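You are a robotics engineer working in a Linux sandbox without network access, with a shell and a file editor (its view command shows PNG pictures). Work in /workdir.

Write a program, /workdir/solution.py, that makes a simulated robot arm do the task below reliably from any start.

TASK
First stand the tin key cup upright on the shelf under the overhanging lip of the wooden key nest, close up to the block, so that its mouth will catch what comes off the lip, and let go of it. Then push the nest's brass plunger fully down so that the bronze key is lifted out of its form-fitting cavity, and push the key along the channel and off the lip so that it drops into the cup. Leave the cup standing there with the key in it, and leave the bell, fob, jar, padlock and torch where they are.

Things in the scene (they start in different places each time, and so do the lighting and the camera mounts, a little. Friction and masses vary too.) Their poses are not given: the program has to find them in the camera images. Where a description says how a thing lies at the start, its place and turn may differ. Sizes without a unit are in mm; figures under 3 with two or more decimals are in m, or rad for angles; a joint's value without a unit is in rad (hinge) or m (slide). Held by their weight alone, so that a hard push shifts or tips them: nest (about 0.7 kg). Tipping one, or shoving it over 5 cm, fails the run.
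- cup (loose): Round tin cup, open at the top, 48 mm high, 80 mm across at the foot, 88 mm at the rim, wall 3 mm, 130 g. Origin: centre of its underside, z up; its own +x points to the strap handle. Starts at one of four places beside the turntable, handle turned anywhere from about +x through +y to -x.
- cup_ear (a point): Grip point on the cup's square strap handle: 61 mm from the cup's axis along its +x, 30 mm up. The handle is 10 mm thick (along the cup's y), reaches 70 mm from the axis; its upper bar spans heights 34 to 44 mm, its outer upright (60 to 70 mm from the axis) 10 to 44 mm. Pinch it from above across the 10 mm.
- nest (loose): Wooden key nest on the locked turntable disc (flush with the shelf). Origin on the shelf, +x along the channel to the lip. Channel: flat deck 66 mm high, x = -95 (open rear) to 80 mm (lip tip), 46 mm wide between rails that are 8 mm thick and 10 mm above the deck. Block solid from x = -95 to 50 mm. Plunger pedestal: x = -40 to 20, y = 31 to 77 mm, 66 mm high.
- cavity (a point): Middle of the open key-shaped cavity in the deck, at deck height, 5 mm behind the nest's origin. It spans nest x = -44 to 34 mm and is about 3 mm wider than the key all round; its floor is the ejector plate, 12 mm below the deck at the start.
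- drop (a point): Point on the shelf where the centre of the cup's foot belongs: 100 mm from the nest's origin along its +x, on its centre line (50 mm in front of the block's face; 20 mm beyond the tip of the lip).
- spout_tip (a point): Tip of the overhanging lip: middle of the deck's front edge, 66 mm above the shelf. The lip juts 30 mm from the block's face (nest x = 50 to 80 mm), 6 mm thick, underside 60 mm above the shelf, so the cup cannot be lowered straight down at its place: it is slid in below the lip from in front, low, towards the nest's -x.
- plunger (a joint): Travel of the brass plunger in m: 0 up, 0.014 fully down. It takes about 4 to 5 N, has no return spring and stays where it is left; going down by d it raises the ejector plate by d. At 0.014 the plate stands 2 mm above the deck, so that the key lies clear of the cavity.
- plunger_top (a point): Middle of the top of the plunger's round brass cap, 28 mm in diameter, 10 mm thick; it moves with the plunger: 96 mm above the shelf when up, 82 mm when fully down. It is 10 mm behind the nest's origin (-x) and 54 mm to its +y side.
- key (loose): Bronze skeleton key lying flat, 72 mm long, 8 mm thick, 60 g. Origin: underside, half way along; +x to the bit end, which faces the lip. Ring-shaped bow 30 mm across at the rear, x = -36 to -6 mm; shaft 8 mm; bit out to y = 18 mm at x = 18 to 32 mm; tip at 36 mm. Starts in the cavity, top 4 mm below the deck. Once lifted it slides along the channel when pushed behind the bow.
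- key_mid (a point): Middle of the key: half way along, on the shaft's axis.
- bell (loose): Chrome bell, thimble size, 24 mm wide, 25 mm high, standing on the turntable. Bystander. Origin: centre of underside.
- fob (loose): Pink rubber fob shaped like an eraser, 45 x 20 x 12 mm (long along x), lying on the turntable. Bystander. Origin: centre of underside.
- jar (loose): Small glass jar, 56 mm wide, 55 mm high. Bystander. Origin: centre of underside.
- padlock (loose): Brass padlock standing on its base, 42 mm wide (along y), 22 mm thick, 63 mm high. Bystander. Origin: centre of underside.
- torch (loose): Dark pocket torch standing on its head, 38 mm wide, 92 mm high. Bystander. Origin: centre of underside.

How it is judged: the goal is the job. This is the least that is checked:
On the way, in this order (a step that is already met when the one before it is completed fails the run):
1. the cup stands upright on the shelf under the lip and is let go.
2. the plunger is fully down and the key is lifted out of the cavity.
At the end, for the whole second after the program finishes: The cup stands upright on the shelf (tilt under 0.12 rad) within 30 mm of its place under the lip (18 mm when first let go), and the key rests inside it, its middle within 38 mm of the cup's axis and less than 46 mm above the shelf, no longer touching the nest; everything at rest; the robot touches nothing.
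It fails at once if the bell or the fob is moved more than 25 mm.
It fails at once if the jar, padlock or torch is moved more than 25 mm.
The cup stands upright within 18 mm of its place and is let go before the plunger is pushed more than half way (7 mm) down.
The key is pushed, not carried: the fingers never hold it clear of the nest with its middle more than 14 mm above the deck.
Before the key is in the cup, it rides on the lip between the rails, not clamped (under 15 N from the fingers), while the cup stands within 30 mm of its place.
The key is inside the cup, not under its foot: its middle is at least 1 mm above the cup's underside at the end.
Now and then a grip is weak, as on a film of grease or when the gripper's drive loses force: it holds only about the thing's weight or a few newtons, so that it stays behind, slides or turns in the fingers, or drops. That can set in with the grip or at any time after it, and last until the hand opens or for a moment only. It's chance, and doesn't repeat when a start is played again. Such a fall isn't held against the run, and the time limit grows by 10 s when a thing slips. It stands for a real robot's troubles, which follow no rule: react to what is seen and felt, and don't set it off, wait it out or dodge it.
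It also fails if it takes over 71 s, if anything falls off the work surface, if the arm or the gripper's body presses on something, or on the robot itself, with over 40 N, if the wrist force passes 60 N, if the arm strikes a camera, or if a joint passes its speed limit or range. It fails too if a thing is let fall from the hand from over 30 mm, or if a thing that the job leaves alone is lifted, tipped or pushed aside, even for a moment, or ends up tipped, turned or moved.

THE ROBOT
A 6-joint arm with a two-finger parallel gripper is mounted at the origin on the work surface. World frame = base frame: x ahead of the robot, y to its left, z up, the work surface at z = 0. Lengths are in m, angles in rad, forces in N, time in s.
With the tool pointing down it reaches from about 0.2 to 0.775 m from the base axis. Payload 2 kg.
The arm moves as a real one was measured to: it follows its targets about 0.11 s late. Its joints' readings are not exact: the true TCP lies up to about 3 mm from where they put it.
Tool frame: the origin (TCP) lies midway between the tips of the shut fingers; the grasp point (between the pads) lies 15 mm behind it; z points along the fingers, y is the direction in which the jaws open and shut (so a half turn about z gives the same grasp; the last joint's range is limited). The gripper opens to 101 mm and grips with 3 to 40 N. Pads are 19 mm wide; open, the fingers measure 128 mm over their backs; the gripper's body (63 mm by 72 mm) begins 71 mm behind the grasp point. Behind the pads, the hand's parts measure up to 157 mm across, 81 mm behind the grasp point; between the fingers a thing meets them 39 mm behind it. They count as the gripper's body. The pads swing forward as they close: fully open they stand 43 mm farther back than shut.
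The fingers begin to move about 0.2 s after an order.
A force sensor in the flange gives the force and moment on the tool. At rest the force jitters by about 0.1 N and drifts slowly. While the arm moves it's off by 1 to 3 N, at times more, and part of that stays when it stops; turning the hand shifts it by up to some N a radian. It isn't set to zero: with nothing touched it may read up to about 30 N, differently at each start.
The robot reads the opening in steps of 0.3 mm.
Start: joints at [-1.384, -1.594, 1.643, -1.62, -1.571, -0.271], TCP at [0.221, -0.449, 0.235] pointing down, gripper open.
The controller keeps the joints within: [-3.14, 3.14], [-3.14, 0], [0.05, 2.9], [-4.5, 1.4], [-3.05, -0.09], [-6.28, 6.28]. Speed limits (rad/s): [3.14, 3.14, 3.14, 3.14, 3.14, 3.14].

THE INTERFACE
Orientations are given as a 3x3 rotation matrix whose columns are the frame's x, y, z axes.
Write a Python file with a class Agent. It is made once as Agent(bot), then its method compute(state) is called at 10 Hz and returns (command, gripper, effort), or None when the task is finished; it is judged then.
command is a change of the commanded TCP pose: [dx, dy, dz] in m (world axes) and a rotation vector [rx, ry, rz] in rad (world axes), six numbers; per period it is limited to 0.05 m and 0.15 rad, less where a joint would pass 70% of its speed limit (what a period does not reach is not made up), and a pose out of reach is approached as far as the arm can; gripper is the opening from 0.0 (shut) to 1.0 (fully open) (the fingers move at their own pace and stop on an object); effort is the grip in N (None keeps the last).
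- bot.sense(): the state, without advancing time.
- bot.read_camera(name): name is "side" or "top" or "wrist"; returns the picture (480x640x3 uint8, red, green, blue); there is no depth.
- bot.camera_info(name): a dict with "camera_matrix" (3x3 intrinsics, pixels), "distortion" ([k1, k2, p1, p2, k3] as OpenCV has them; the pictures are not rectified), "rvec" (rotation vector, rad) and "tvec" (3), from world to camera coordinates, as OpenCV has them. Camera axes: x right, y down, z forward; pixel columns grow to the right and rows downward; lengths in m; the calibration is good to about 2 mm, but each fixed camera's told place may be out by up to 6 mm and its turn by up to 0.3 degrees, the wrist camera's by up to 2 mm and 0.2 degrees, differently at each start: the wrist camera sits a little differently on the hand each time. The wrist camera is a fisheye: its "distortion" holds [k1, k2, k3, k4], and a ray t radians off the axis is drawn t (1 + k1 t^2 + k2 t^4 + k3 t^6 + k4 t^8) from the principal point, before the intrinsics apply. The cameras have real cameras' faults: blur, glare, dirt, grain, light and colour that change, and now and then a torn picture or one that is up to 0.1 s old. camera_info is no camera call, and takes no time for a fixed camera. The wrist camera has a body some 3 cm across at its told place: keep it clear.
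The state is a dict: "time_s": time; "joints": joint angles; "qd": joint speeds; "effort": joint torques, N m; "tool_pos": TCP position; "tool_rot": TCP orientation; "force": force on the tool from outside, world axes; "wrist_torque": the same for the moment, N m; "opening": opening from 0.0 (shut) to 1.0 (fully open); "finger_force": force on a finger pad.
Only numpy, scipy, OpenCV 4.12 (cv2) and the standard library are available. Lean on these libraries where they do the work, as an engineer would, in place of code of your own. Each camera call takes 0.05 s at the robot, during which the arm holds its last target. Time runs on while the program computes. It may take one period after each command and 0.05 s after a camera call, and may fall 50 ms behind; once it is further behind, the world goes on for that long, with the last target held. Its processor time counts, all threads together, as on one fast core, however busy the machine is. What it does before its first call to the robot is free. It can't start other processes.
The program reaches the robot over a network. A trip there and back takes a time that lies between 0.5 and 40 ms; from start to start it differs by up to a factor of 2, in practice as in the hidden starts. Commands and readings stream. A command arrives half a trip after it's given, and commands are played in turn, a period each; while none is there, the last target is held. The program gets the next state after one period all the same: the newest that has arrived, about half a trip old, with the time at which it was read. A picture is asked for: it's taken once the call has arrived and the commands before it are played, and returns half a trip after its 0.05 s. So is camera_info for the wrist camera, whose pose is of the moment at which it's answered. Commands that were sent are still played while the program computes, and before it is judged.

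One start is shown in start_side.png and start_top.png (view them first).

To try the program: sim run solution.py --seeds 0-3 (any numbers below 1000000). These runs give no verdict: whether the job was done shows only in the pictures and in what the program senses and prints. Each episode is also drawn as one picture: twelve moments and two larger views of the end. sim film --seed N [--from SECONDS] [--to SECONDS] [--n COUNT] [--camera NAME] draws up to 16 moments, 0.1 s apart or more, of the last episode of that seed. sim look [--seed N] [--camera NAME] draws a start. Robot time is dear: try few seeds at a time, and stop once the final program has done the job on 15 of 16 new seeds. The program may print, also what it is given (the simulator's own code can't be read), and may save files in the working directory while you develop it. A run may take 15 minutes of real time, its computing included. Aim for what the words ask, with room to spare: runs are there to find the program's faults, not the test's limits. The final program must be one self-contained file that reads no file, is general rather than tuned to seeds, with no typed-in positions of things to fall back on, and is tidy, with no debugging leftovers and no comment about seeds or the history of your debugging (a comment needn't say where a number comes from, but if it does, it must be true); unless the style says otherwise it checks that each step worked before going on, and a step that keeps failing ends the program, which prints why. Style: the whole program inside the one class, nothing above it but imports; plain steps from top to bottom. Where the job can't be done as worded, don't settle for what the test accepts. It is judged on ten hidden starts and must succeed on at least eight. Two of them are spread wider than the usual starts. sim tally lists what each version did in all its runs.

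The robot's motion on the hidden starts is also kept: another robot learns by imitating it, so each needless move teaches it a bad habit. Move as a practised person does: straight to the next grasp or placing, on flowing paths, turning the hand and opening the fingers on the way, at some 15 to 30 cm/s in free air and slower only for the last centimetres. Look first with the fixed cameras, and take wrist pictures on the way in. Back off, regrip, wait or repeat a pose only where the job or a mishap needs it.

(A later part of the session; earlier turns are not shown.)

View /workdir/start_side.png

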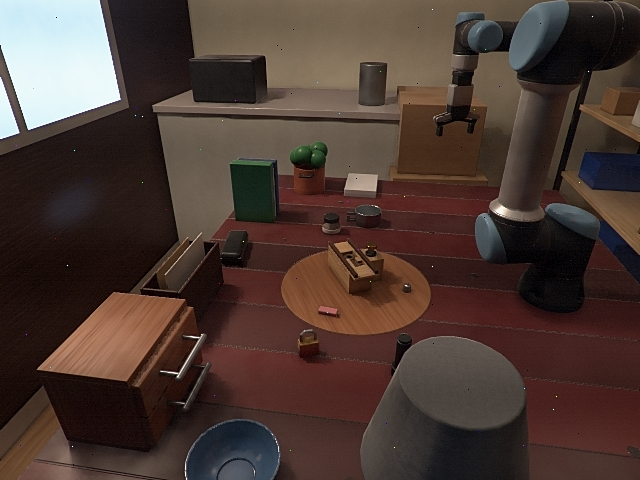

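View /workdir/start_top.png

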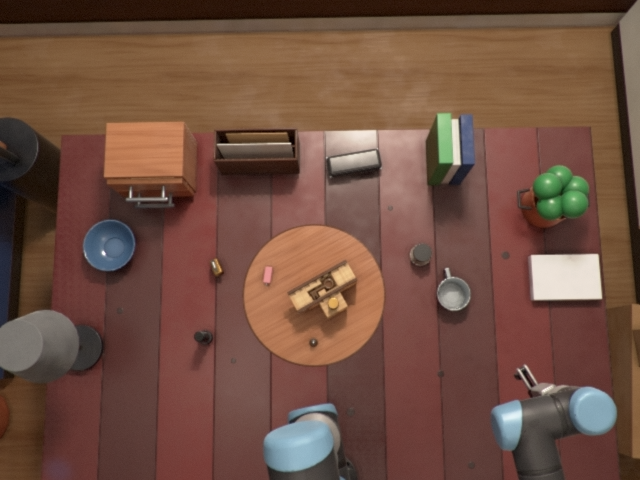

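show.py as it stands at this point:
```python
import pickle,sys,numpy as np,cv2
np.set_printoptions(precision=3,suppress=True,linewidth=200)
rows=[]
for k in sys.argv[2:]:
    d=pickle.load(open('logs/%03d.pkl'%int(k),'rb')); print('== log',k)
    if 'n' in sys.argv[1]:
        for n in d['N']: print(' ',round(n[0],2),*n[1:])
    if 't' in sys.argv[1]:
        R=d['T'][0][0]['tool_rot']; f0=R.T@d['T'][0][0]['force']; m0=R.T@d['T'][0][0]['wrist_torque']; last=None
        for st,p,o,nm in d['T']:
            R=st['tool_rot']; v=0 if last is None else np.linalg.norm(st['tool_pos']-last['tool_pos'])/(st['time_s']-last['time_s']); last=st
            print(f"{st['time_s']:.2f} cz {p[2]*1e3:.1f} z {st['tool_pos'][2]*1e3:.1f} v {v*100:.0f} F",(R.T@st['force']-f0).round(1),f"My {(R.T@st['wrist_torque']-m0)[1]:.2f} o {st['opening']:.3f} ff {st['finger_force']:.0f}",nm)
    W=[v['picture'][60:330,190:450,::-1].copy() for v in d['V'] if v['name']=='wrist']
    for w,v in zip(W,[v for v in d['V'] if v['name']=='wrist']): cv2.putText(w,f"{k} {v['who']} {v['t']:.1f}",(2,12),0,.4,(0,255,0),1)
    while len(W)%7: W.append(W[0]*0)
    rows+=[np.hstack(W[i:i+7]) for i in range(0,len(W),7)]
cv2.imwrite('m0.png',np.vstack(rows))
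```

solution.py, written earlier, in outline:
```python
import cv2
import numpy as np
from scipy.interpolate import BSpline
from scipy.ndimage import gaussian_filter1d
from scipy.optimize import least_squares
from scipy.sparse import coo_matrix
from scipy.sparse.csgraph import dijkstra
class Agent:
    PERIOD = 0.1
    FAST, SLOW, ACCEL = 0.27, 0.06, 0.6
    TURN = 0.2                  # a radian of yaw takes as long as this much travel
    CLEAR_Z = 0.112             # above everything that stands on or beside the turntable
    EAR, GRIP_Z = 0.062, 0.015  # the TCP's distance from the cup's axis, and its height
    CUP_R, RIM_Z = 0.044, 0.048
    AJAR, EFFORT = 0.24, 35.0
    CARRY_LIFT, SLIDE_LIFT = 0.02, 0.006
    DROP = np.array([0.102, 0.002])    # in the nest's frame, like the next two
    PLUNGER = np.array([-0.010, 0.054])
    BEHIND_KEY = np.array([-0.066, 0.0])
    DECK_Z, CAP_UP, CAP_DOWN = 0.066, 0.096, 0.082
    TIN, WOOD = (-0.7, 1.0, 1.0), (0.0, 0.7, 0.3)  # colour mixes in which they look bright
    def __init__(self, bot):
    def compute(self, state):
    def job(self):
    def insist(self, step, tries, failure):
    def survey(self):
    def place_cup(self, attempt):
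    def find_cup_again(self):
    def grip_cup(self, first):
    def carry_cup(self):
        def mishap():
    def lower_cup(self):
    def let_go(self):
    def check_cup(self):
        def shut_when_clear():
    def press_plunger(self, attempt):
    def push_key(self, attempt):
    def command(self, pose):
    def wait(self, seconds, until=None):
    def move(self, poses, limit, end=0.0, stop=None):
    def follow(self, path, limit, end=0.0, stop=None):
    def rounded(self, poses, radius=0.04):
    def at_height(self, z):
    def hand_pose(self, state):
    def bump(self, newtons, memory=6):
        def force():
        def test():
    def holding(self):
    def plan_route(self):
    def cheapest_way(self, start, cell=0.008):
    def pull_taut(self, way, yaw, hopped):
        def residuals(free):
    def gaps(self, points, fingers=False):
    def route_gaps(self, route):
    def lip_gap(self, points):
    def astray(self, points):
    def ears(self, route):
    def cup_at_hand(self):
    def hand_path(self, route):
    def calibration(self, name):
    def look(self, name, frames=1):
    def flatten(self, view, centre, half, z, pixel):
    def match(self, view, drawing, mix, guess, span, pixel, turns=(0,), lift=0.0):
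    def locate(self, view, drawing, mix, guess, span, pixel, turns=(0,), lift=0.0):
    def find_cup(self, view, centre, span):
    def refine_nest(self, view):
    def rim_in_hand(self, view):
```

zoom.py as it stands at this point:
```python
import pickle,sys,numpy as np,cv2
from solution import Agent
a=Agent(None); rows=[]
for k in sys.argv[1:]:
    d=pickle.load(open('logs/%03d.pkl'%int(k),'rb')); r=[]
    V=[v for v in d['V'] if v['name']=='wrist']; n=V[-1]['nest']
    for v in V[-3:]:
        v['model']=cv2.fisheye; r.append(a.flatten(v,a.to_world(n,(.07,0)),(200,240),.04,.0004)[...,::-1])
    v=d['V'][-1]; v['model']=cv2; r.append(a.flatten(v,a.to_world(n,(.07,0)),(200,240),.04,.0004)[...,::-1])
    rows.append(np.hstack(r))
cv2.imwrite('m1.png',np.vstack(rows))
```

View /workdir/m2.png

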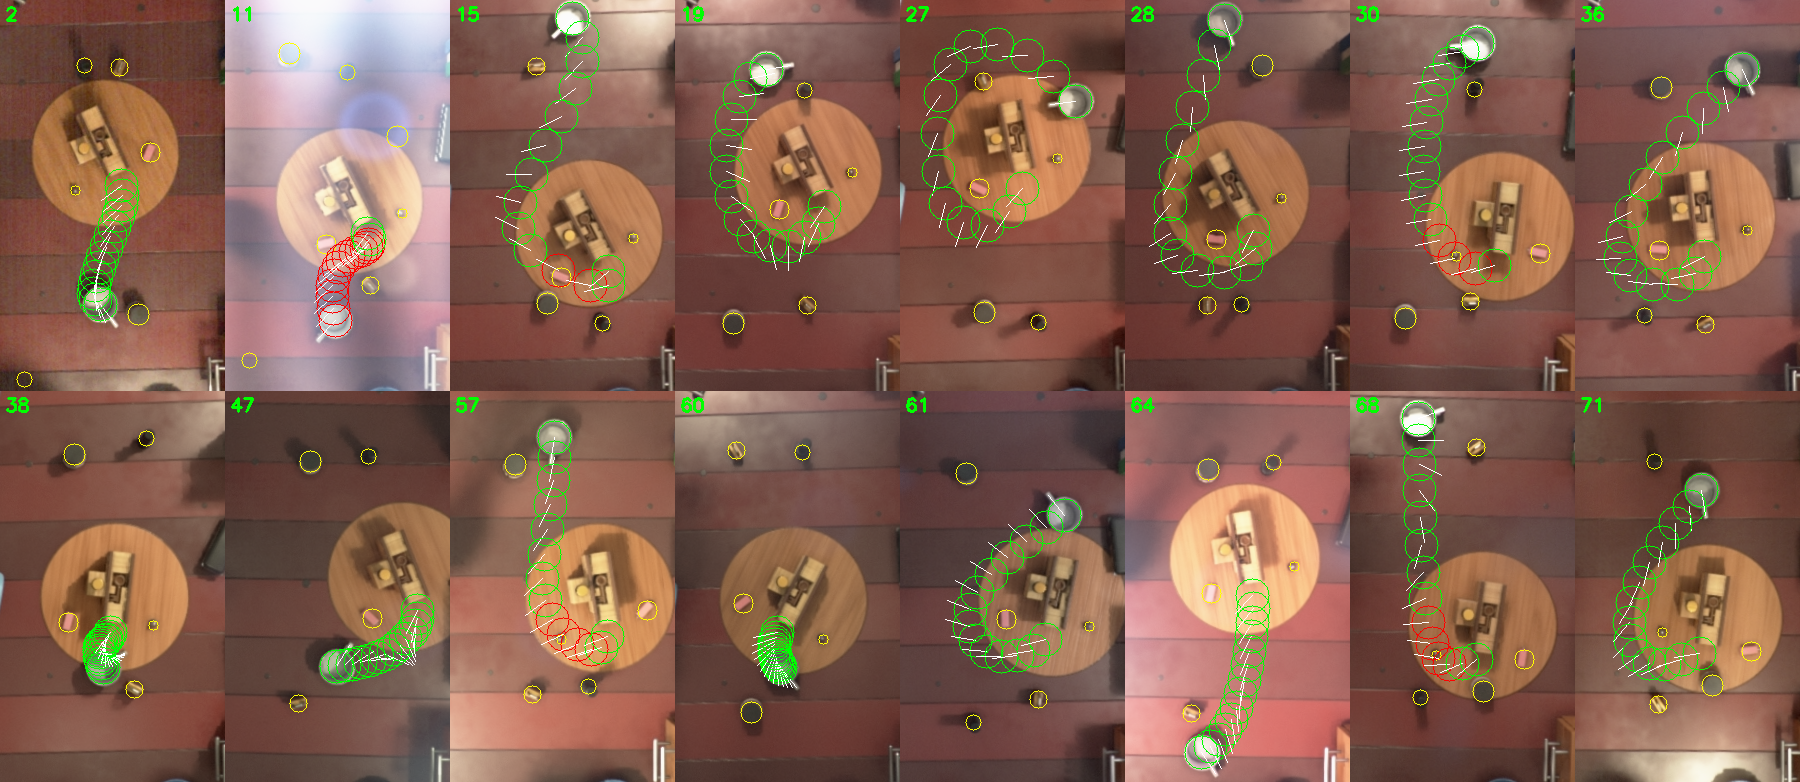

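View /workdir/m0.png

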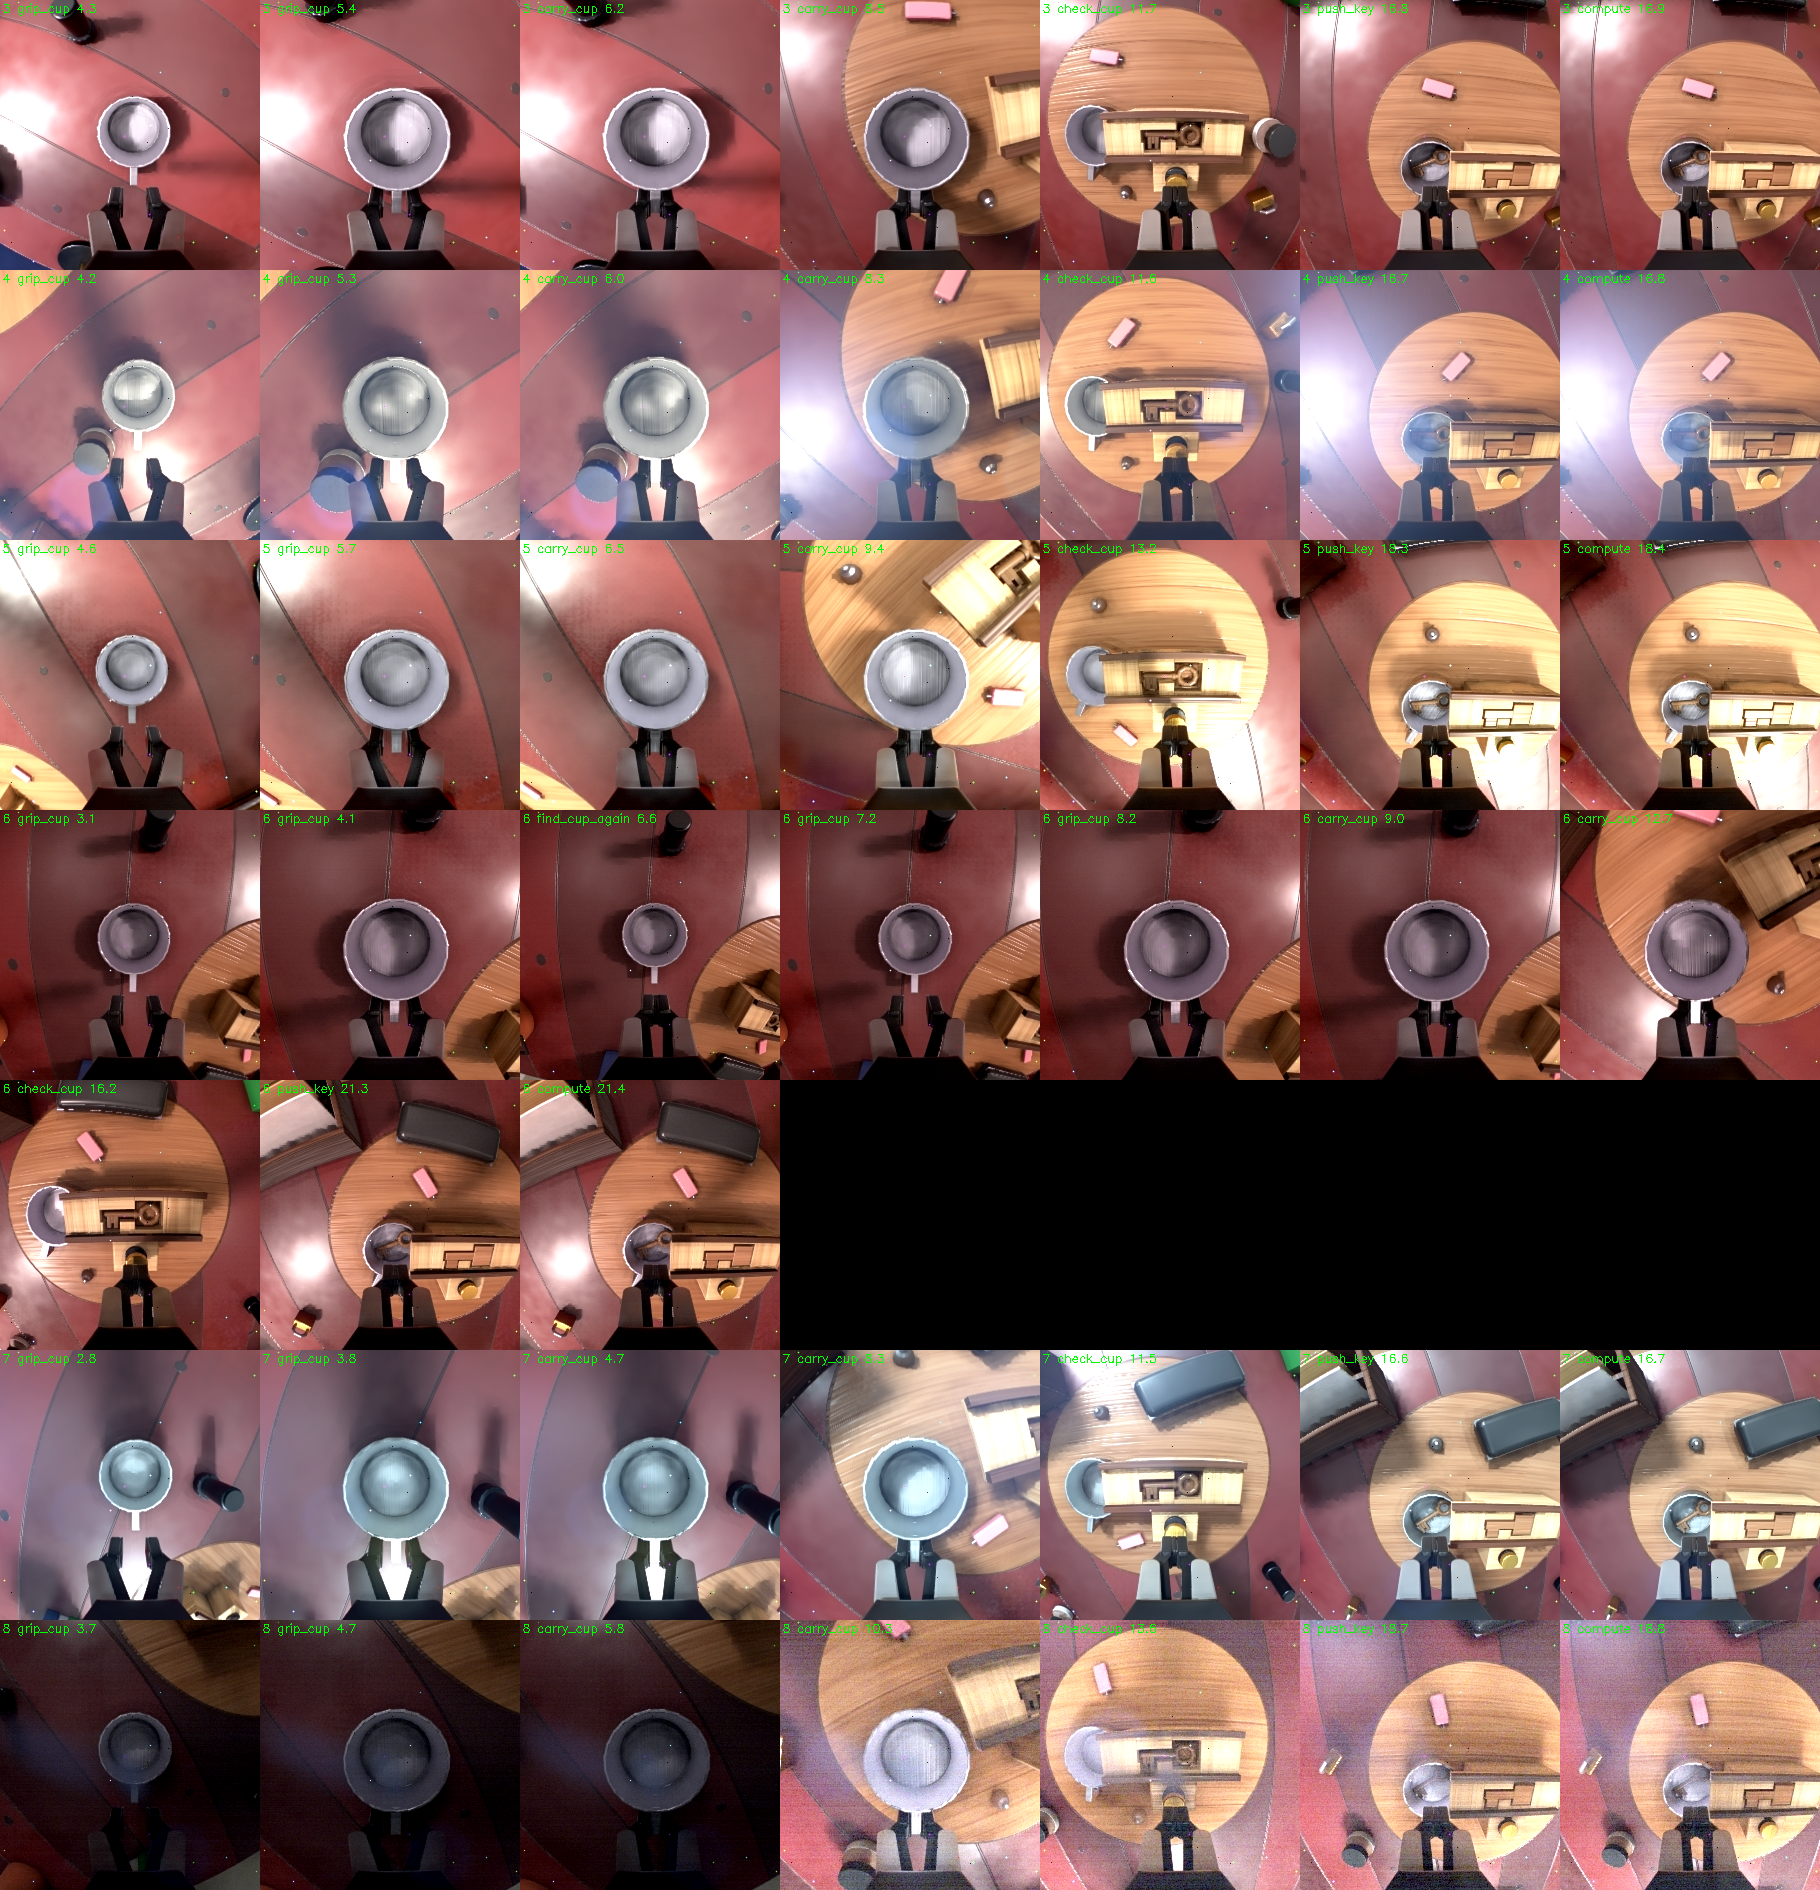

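```bash
cd /workdir; sed -i "s/if who!='rim_in_hand' and/if who not in ('rim_in_hand','<genexpr>') and/; s/s.note('in hand',r,getattr(s,'dbg',None))/s.note('in hand',round(r[0]*1e3,1),(r[1]*1e3).round(1))/" wrap.txt
cat > zoom.py <<'E'
import pickle,sys,numpy as np,cv2
from solution import Agent
a=Agent(None); T=[]
for k in sys.argv[1:]:
    d=pickle.load(open('logs/%03d.pkl'%int(k),'rb'))
    v=[v for v in d['V'] if v['name']=='wrist'][-1]; n=v['nest']; v['model']=cv2.fisheye
    f=a.flatten(v,a.to_world(n,(.095,0)),(240,240),.007,.0005)[...,::-1].astype(np.uint8)
    f=cv2.warpAffine(f,cv2.getRotationMatrix2D((240,240),np.degrees(n[2]),1),(481,481))[120:400,100:380].copy()
    cv2.putText(f,k,(5,20),0,.7,(0,255,0),2)
    v=d['V'][-1]; p=v['rotation']@(np.r_[a.to_world(n,(.095,0)),.045]-v['eye']); q=v['lens'][0]@p/p[2]; x,y=int(q[0]),int(q[1])
    g=cv2.resize(v['picture'][y-28:y+28,x-28:x+28,::-1],(280,280),interpolation=cv2.INTER_CUBIC)
    T.append(np.hstack([f,g]))
while len(T)%3: T.append(T[0]*0)
cv2.imwrite('m1.png',np.vstack([np.hstack(T[i:i+3]) for i in range(0,len(T),3)]))
E
python3 zoom.py 3 4 5 6 7 8; python3 show.py t 6 | sed -n '33,56p'; python3 show.py t 4 | grep -A8 -B4 -E 'lower_cup|F \[.* -[12][0-9]\.' | head -60
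```

View /workdir/m1.png

```text
3.60 cz 26.6 z 50.4 v 10 F [-18.7 -20.4  -0.2] My -1.21 o 0.241 ff 0 place_cup/grip_cup/move
3.70 cz 18.0 z 40.5 v 10 F [-20.  -20.6  -0.3] My -1.20 o 0.241 ff 0 place_cup/grip_cup/move
3.80 cz 15.0 z 30.6 v 10 F [-19.8 -22.1   0.1] My -1.21 o 0.241 ff 0 place_cup/grip_cup/move
3.90 cz 15.0 z 21.7 v 9 F [-19.8 -20.6   1.4] My -1.20 o 0.241 ff 0 place_cup/grip_cup
4.00 cz 15.0 z 16.6 v 5 F [-20.1 -21.3   0.1] My -1.21 o 0.241 ff 0 place_cup/grip_cup
4.10 cz 15.0 z 15.2 v 1 F [-19.5 -21.4  -0.7] My -1.22 o 0.241 ff 0 place_cup/grip_cup
4.58 cz 15.0 z 15.1 v 0 F [-19.7 -21.8  -0.8] My -1.26 o 0.098 ff 4 place_cup/grip_cup
4.68 cz 15.0 z 15.0 v 0 F [-19.5 -21.7  -0.8] My -1.26 o 0.098 ff 4 place_cup/grip_cup
4.78 cz 15.0 z 15.0 v 0 F [-19.7 -21.9  -0.9] My -1.26 o 0.098 ff 4 place_cup/grip_cup
4.88 cz 15.0 z 15.0 v 0 F [-19.6 -21.7  -0.8] My -1.25 o 0.098 ff 4 place_cup/grip_cup
4.98 cz 15.0 z 15.0 v 0 F [-19.7 -22.   -0.9] My -1.26 o 0.098 ff 4 place_cup/grip_cup
5.08 cz 15.0 z 15.0 v 0 F [-19.7 -21.9  -0.7] My -1.25 o 0.098 ff 4 place_cup/grip_cup
5.18 cz 15.0 z 15.0 v 0 F [-19.7 -21.8  -1. ] My -1.26 o 0.098 ff 4 place_cup/grip_cup
5.28 cz 15.0 z 15.0 v 0 F [-19.8 -21.9  -0.8] My -1.26 o 0.098 ff 4 place_cup/grip_cup
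5.38 cz 15.0 z 15.0 v 0 F [-19.7 -21.8  -0.9] My -1.26 o 0.098 ff 4 place_cup/grip_cup
5.48 cz 17.5 z 15.0 v 0 F [-19.6 -22.   -0.7] My -1.27 o 0.098 ff 4 place_cup/find_cup_again/move
5.58 cz 24.6 z 15.1 v 0 F [-19.9 -21.6   0.1] My -1.22 o 0.098 ff 3 place_cup/find_cup_again/move
5.68 cz 36.6 z 16.8 v 2 F [-19.7 -22.1   0.9] My -1.22 o 0.098 ff 3 place_cup/find_cup_again/move
5.78 cz 53.3 z 22.2 v 5 F [-19.7 -21.5   0.3] My -1.19 o 0.098 ff 3 place_cup/find_cup_again/move
5.88 cz 73.7 z 32.2 v 10 F [-19.1 -21.8   0.6] My -1.20 o 0.098 ff 3 place_cup/find_cup_again/move
5.98 cz 90.4 z 47.0 v 15 F [-18.9 -21.9  -0.2] My -1.18 o 0.058 ff 0 place_cup/find_cup_again/move
6.08 cz 102.4 z 65.6 v 19 F [-20.2 -21.3   0.3] My -1.17 o 0.000 ff 0 place_cup/find_cup_again/move
6.18 cz 109.5 z 83.4 v 18 F [-19.6 -22.8  -0.3] My -1.16 o -0.000 ff 0 place_cup/find_cup_again/move
6.28 cz 112.0 z 97.2 v 14 F [-18.6 -21.   -0.2] My -1.18 o -0.000 ff 0 place_cup/find_cup_again/move
8.83 cz 21.0 z 20.9 v 5 F [-1.5  0.8  1.1] My -0.09 o 0.087 ff 31 place_cup/carry_cup
8.93 cz 21.0 z 20.9 v 5 F [-2.  -0.3  2.1] My -0.10 o 0.087 ff 31 place_cup/carry_cup
9.03 cz 21.0 z 20.9 v 5 F [-2.3  0.4  2.2] My -0.11 o 0.087 ff 31 place_cup/carry_cup
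9.13 cz 21.0 z 20.9 v 5 F [-1.1  1.   2.5] My -0.09 o 0.087 ff 31 place_cup/carry_cup
9.23 cz 20.2 z 20.9 v 5 F [-1.6 -0.5  2.2] My -0.07 o 0.087 ff 31 place_cup/lower_cup/move
9.33 cz 18.8 z 20.8 v 4 F [-1.4  0.3  1.4] My -0.08 o 0.087 ff 31 place_cup/lower_cup/move
9.43 cz 17.2 z 20.4 v 1 F [-1.8 -0.4  1. ] My -0.09 o 0.087 ff 31 place_cup/lower_cup/move
9.53 cz 15.8 z 19.3 v 1 F [-1.5  0.7  1.2] My -0.09 o 0.087 ff 31 place_cup/lower_cup/move
9.63 cz 15.0 z 17.8 v 1 F [-1.6  0.6  1.1] My -0.09 o 0.087 ff 31 place_cup/lower_cup/move
9.73 cz 15.0 z 16.4 v 1 F [-1.4  0.6  1.4] My -0.09 o 0.087 ff 31 place_cup/let_go
9.83 cz 15.0 z 15.3 v 1 F [-1.8  0.3  1.3] My -0.12 o 0.087 ff 31 place_cup/let_go
9.93 cz 15.0 z 15.0 v 0 F [-2.1  0.9 -0.2] My -0.15 o 0.087 ff 32 place_cup/let_go
10.03 cz 17.8 z 15.0 v 0 F [-2.   0.5 -0.5] My 0.00 o 0.148 ff 0 place_cup/check_cup
10.13 cz 25.9 z 15.1 v 0 F [-1.7  0.6  0.2] My -0.00 o 0.238 ff 0 place_cup/check_cup
10.23 cz 39.4 z 16.8 v 2 F [-1.7  1.3  0.6] My -0.00 o 0.241 ff 0 place_cup/check_cup
10.33 cz 58.4 z 22.5 v 6 F [-1.1  0.4  1.6] My 0.00 o 0.241 ff 0 place_cup/check_cup
10.43 cz 82.5 z 33.5 v 11 F [-1.9  1.1  0.7] My -0.00 o 0.241 ff 0 place_cup/check_cup
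--
12.53 cz 82.5 z 85.5 v 1 F [-3.4  0.1 -4.5] My -0.45 o 0.000 ff 2 press_plunger/move
12.62 cz 81.4 z 84.4 v 1 F [-4.   0.3 -4.9] My -0.46 o 0.000 ff 2 press_plunger/move
12.72 cz 80.2 z 83.2 v 1 F [-3.3  0.  -5.1] My -0.48 o 0.000 ff 2 press_plunger/move
12.82 cz 79.1 z 82.1 v 1 F [-4.3 -0.4 -5.2] My -0.48 o 0.000 ff 2 press_plunger/move
12.93 cz 82.1 z 81.0 v 1 F [ -7.   -0.5 -15.3] My -1.47 o 0.000 ff 7 push_key/move
13.03 cz 88.8 z 80.8 v 0 F [-15.6  -1.5 -31.7] My -4.37 o 0.000 ff 16 push_key/move
13.12 cz 91.8 z 81.5 v 1 F [-2.7  0.2  0.1] My -0.02 o 0.000 ff 0 push_key/move
13.22 cz 92.8 z 85.9 v 5 F [-3.3 -0.4  0.4] My -0.10 o -0.000 ff 0 push_key/move
13.32 cz 93.0 z 90.1 v 8 F [-3.2 -1.3  0.3] My -0.07 o -0.000 ff 0 push_key/move
13.43 cz 92.1 z 92.2 v 13 F [-3.1  0.3  0. ] My -0.01 o -0.000 ff 0 push_key/move
13.53 cz 88.8 z 92.9 v 14 F [-2.6 -0.9  0.2] My 0.01 o -0.000 ff 0 push_key/move
13.62 cz 81.1 z 92.5 v 15 F [-2.2  1.4 -1.1] My 0.02 o -0.000 ff 0 push_key/move
13.72 cz 72.5 z 90.2 v 14 F [-2.9  1.1  0.2] My 0.10 o -0.000 ff 0 push_key/move
```

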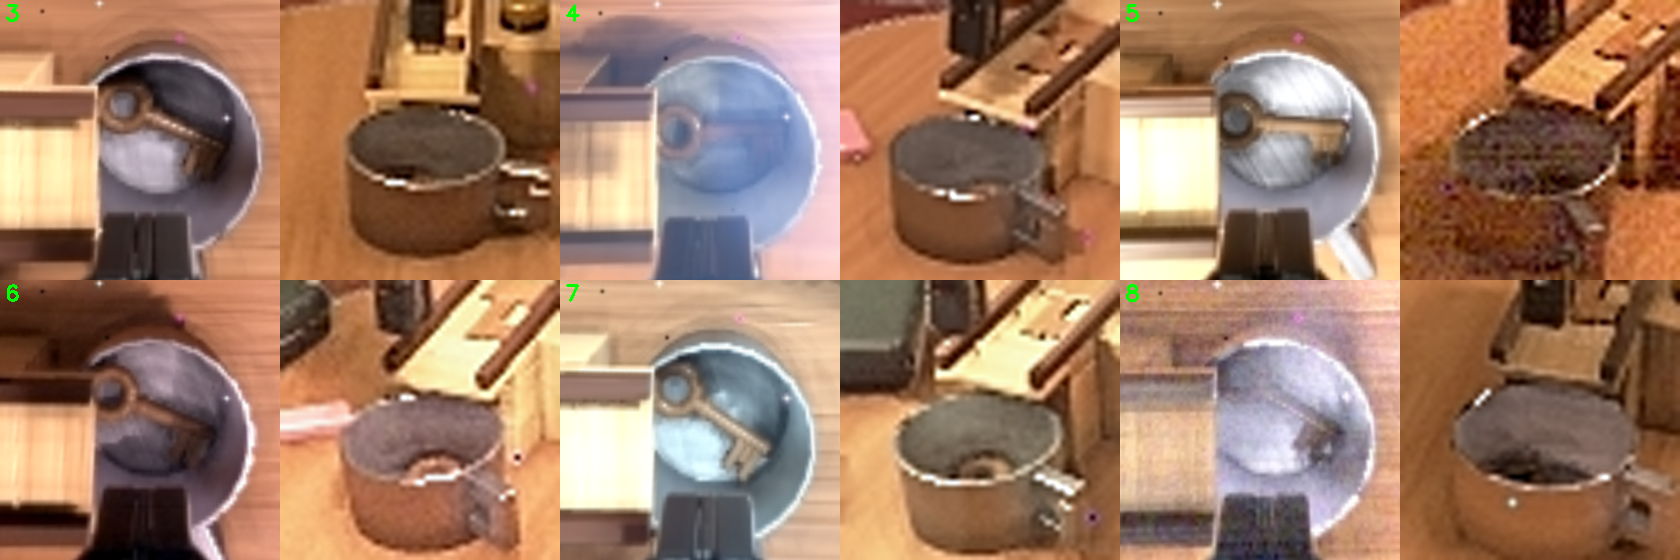

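```bash
cd /workdir; cat > kt.py <<'E'
import pickle,sys,numpy as np,cv2,time
from solution import Agent
np.set_printoptions(precision=2,suppress=True,linewidth=200)
a=Agent(None); D,B=a.disc,a.box
def key(z,b=1): return [(B(-8,36,-4,4),[z],b),(B(18,32,0,18),[z],b),(D(15)-(21,0),[z],b),(D(7)-(21,0),[z],0)]
def bow(z): return [(D(15),[z],1),(D(7),[z],0)]
for k in sys.argv[1:]:
    d=pickle.load(open('logs/%03d.pkl'%int(k),'rb'))
    V=[v for v in d['V'] if v['name']=='wrist']; n=V[-1]['nest']; cup=V[-1]['cup']
    for v in V:
        if v['who'] not in('push_key','check_cup'): continue
        v['model']=cv2.fisheye; o=[]
        for mix in ((1,0,-1),(.6,-.3,-1),(0,0,-1)):
            p,s=a.locate(v,key(7),mix,(*cup[:2],n[2]),.016,.0015,np.arange(0,360,10)); o+=[s]
        best=[]
        for mix in ((1,0,0),(0,-1,0),(1,0,-1)):
            best.append(max(a.match(v,bow(72),mix,(*a.to_world(n,(x,0)),0),.012,.001).max() for x in np.arange(-.035,.08,.02)))
        print(k,v['who'],'x %.0f'%(a.to_local(n,v['hand'][:2])[0]*1e3),'cup',np.array(o),'chan',np.array(best))
E
python3 kt.py 0 1 2 3 4 5 6 7 8
```

```text
0 check_cup x -8 cup [0.28 0.22 0.24] chan [0.24 0.28 0.24]
0 push_key x 78 cup [0.35 0.3  0.26] chan [0.27 0.24 0.25]
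0 push_key x 78 cup [0.28 0.25 0.26] chan [0.24 0.23 0.25]
1 check_cup x -10 cup [0.2  0.24 0.26] chan [0.23 0.33 0.24]
1 push_key x 78 cup [0.18 0.15 0.17] chan [0.24 0.22 0.17]
1 push_key x 78 cup [0.21 0.23 0.26] chan [0.23 0.23 0.19]
2 check_cup x -8 cup [0.27 0.23 0.24] chan [0.23 0.28 0.23]
2 push_key x -66 cup [0.3 0.3 0.3] chan [0.27 0.27 0.24]
2 push_key x 25 cup [0.23 0.18 0.19] chan [0.25 0.24 0.22]
2 push_key x 29 cup [0.22 0.18 0.17] chan [0.27 0.26 0.28]
2 push_key x 33 cup [0.22 0.17 0.16] chan [0.31 0.23 0.3 ]
2 push_key x 37 cup [0.21 0.16 0.16] chan [0.27 0.25 0.28]
2 push_key x 41 cup [0.16 0.15 0.18] chan [0.28 0.24 0.32]
2 push_key x 45 cup [0.18 0.18 0.17] chan [0.27 0.25 0.28]
2 push_key x 49 cup [0.24 0.2  0.19] chan [0.25 0.25 0.32]
2 push_key x 53 cup [0.26 0.2  0.2 ] chan [0.27 0.23 0.26]
2 push_key x 57 cup [0.25 0.2  0.23] chan [0.23 0.23 0.22]
2 push_key x 61 cup [0.26 0.21 0.22] chan [0.23 0.24 0.22]
2 push_key x 65 cup [0.47 0.36 0.3 ] chan [0.22 0.24 0.21]
2 push_key x 69 cup [0.39 0.32 0.27] chan [0.23 0.24 0.21]
2 push_key x 73 cup [0.43 0.34 0.28] chan [0.27 0.24 0.24]
2 push_key x 77 cup [0.45 0.35 0.28] chan [0.27 0.26 0.25]
3 check_cup x -7 cup [0.31 0.2  0.19] chan [0.24 0.33 0.26]
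3 push_key x 100 cup [0.5  0.38 0.37] chan [0.23 0.3  0.25]
4 check_cup x -8 cup [0.28 0.18 0.18] chan [0.21 0.3  0.24]
4 push_key x 100 cup [0.27 0.26 0.23] chan [0.22 0.22 0.25]
5 check_cup x -8 cup [0.29 0.22 0.21] chan [0.22 0.23 0.31]
5 push_key x 100 cup [0.48 0.46 0.41] chan [0.3  0.24 0.25]
6 check_cup x -10 cup [0.28 0.19 0.19] chan [0.22 0.3  0.28]
6 push_key x 100 cup [0.44 0.38 0.29] chan [0.22 0.26 0.27]
7 check_cup x -11 cup [0.27 0.3  0.31] chan [0.23 0.38 0.23]
7 push_key x 100 cup [0.51 0.37 0.3 ] chan [0.25 0.3  0.26]
8 check_cup x -11 cup [0.19 0.13 0.14] chan [0.2  0.25 0.2 ]
8 push_key x 100 cup [0.14 0.32 0.34] chan [0.23 0.22 0.26]
```

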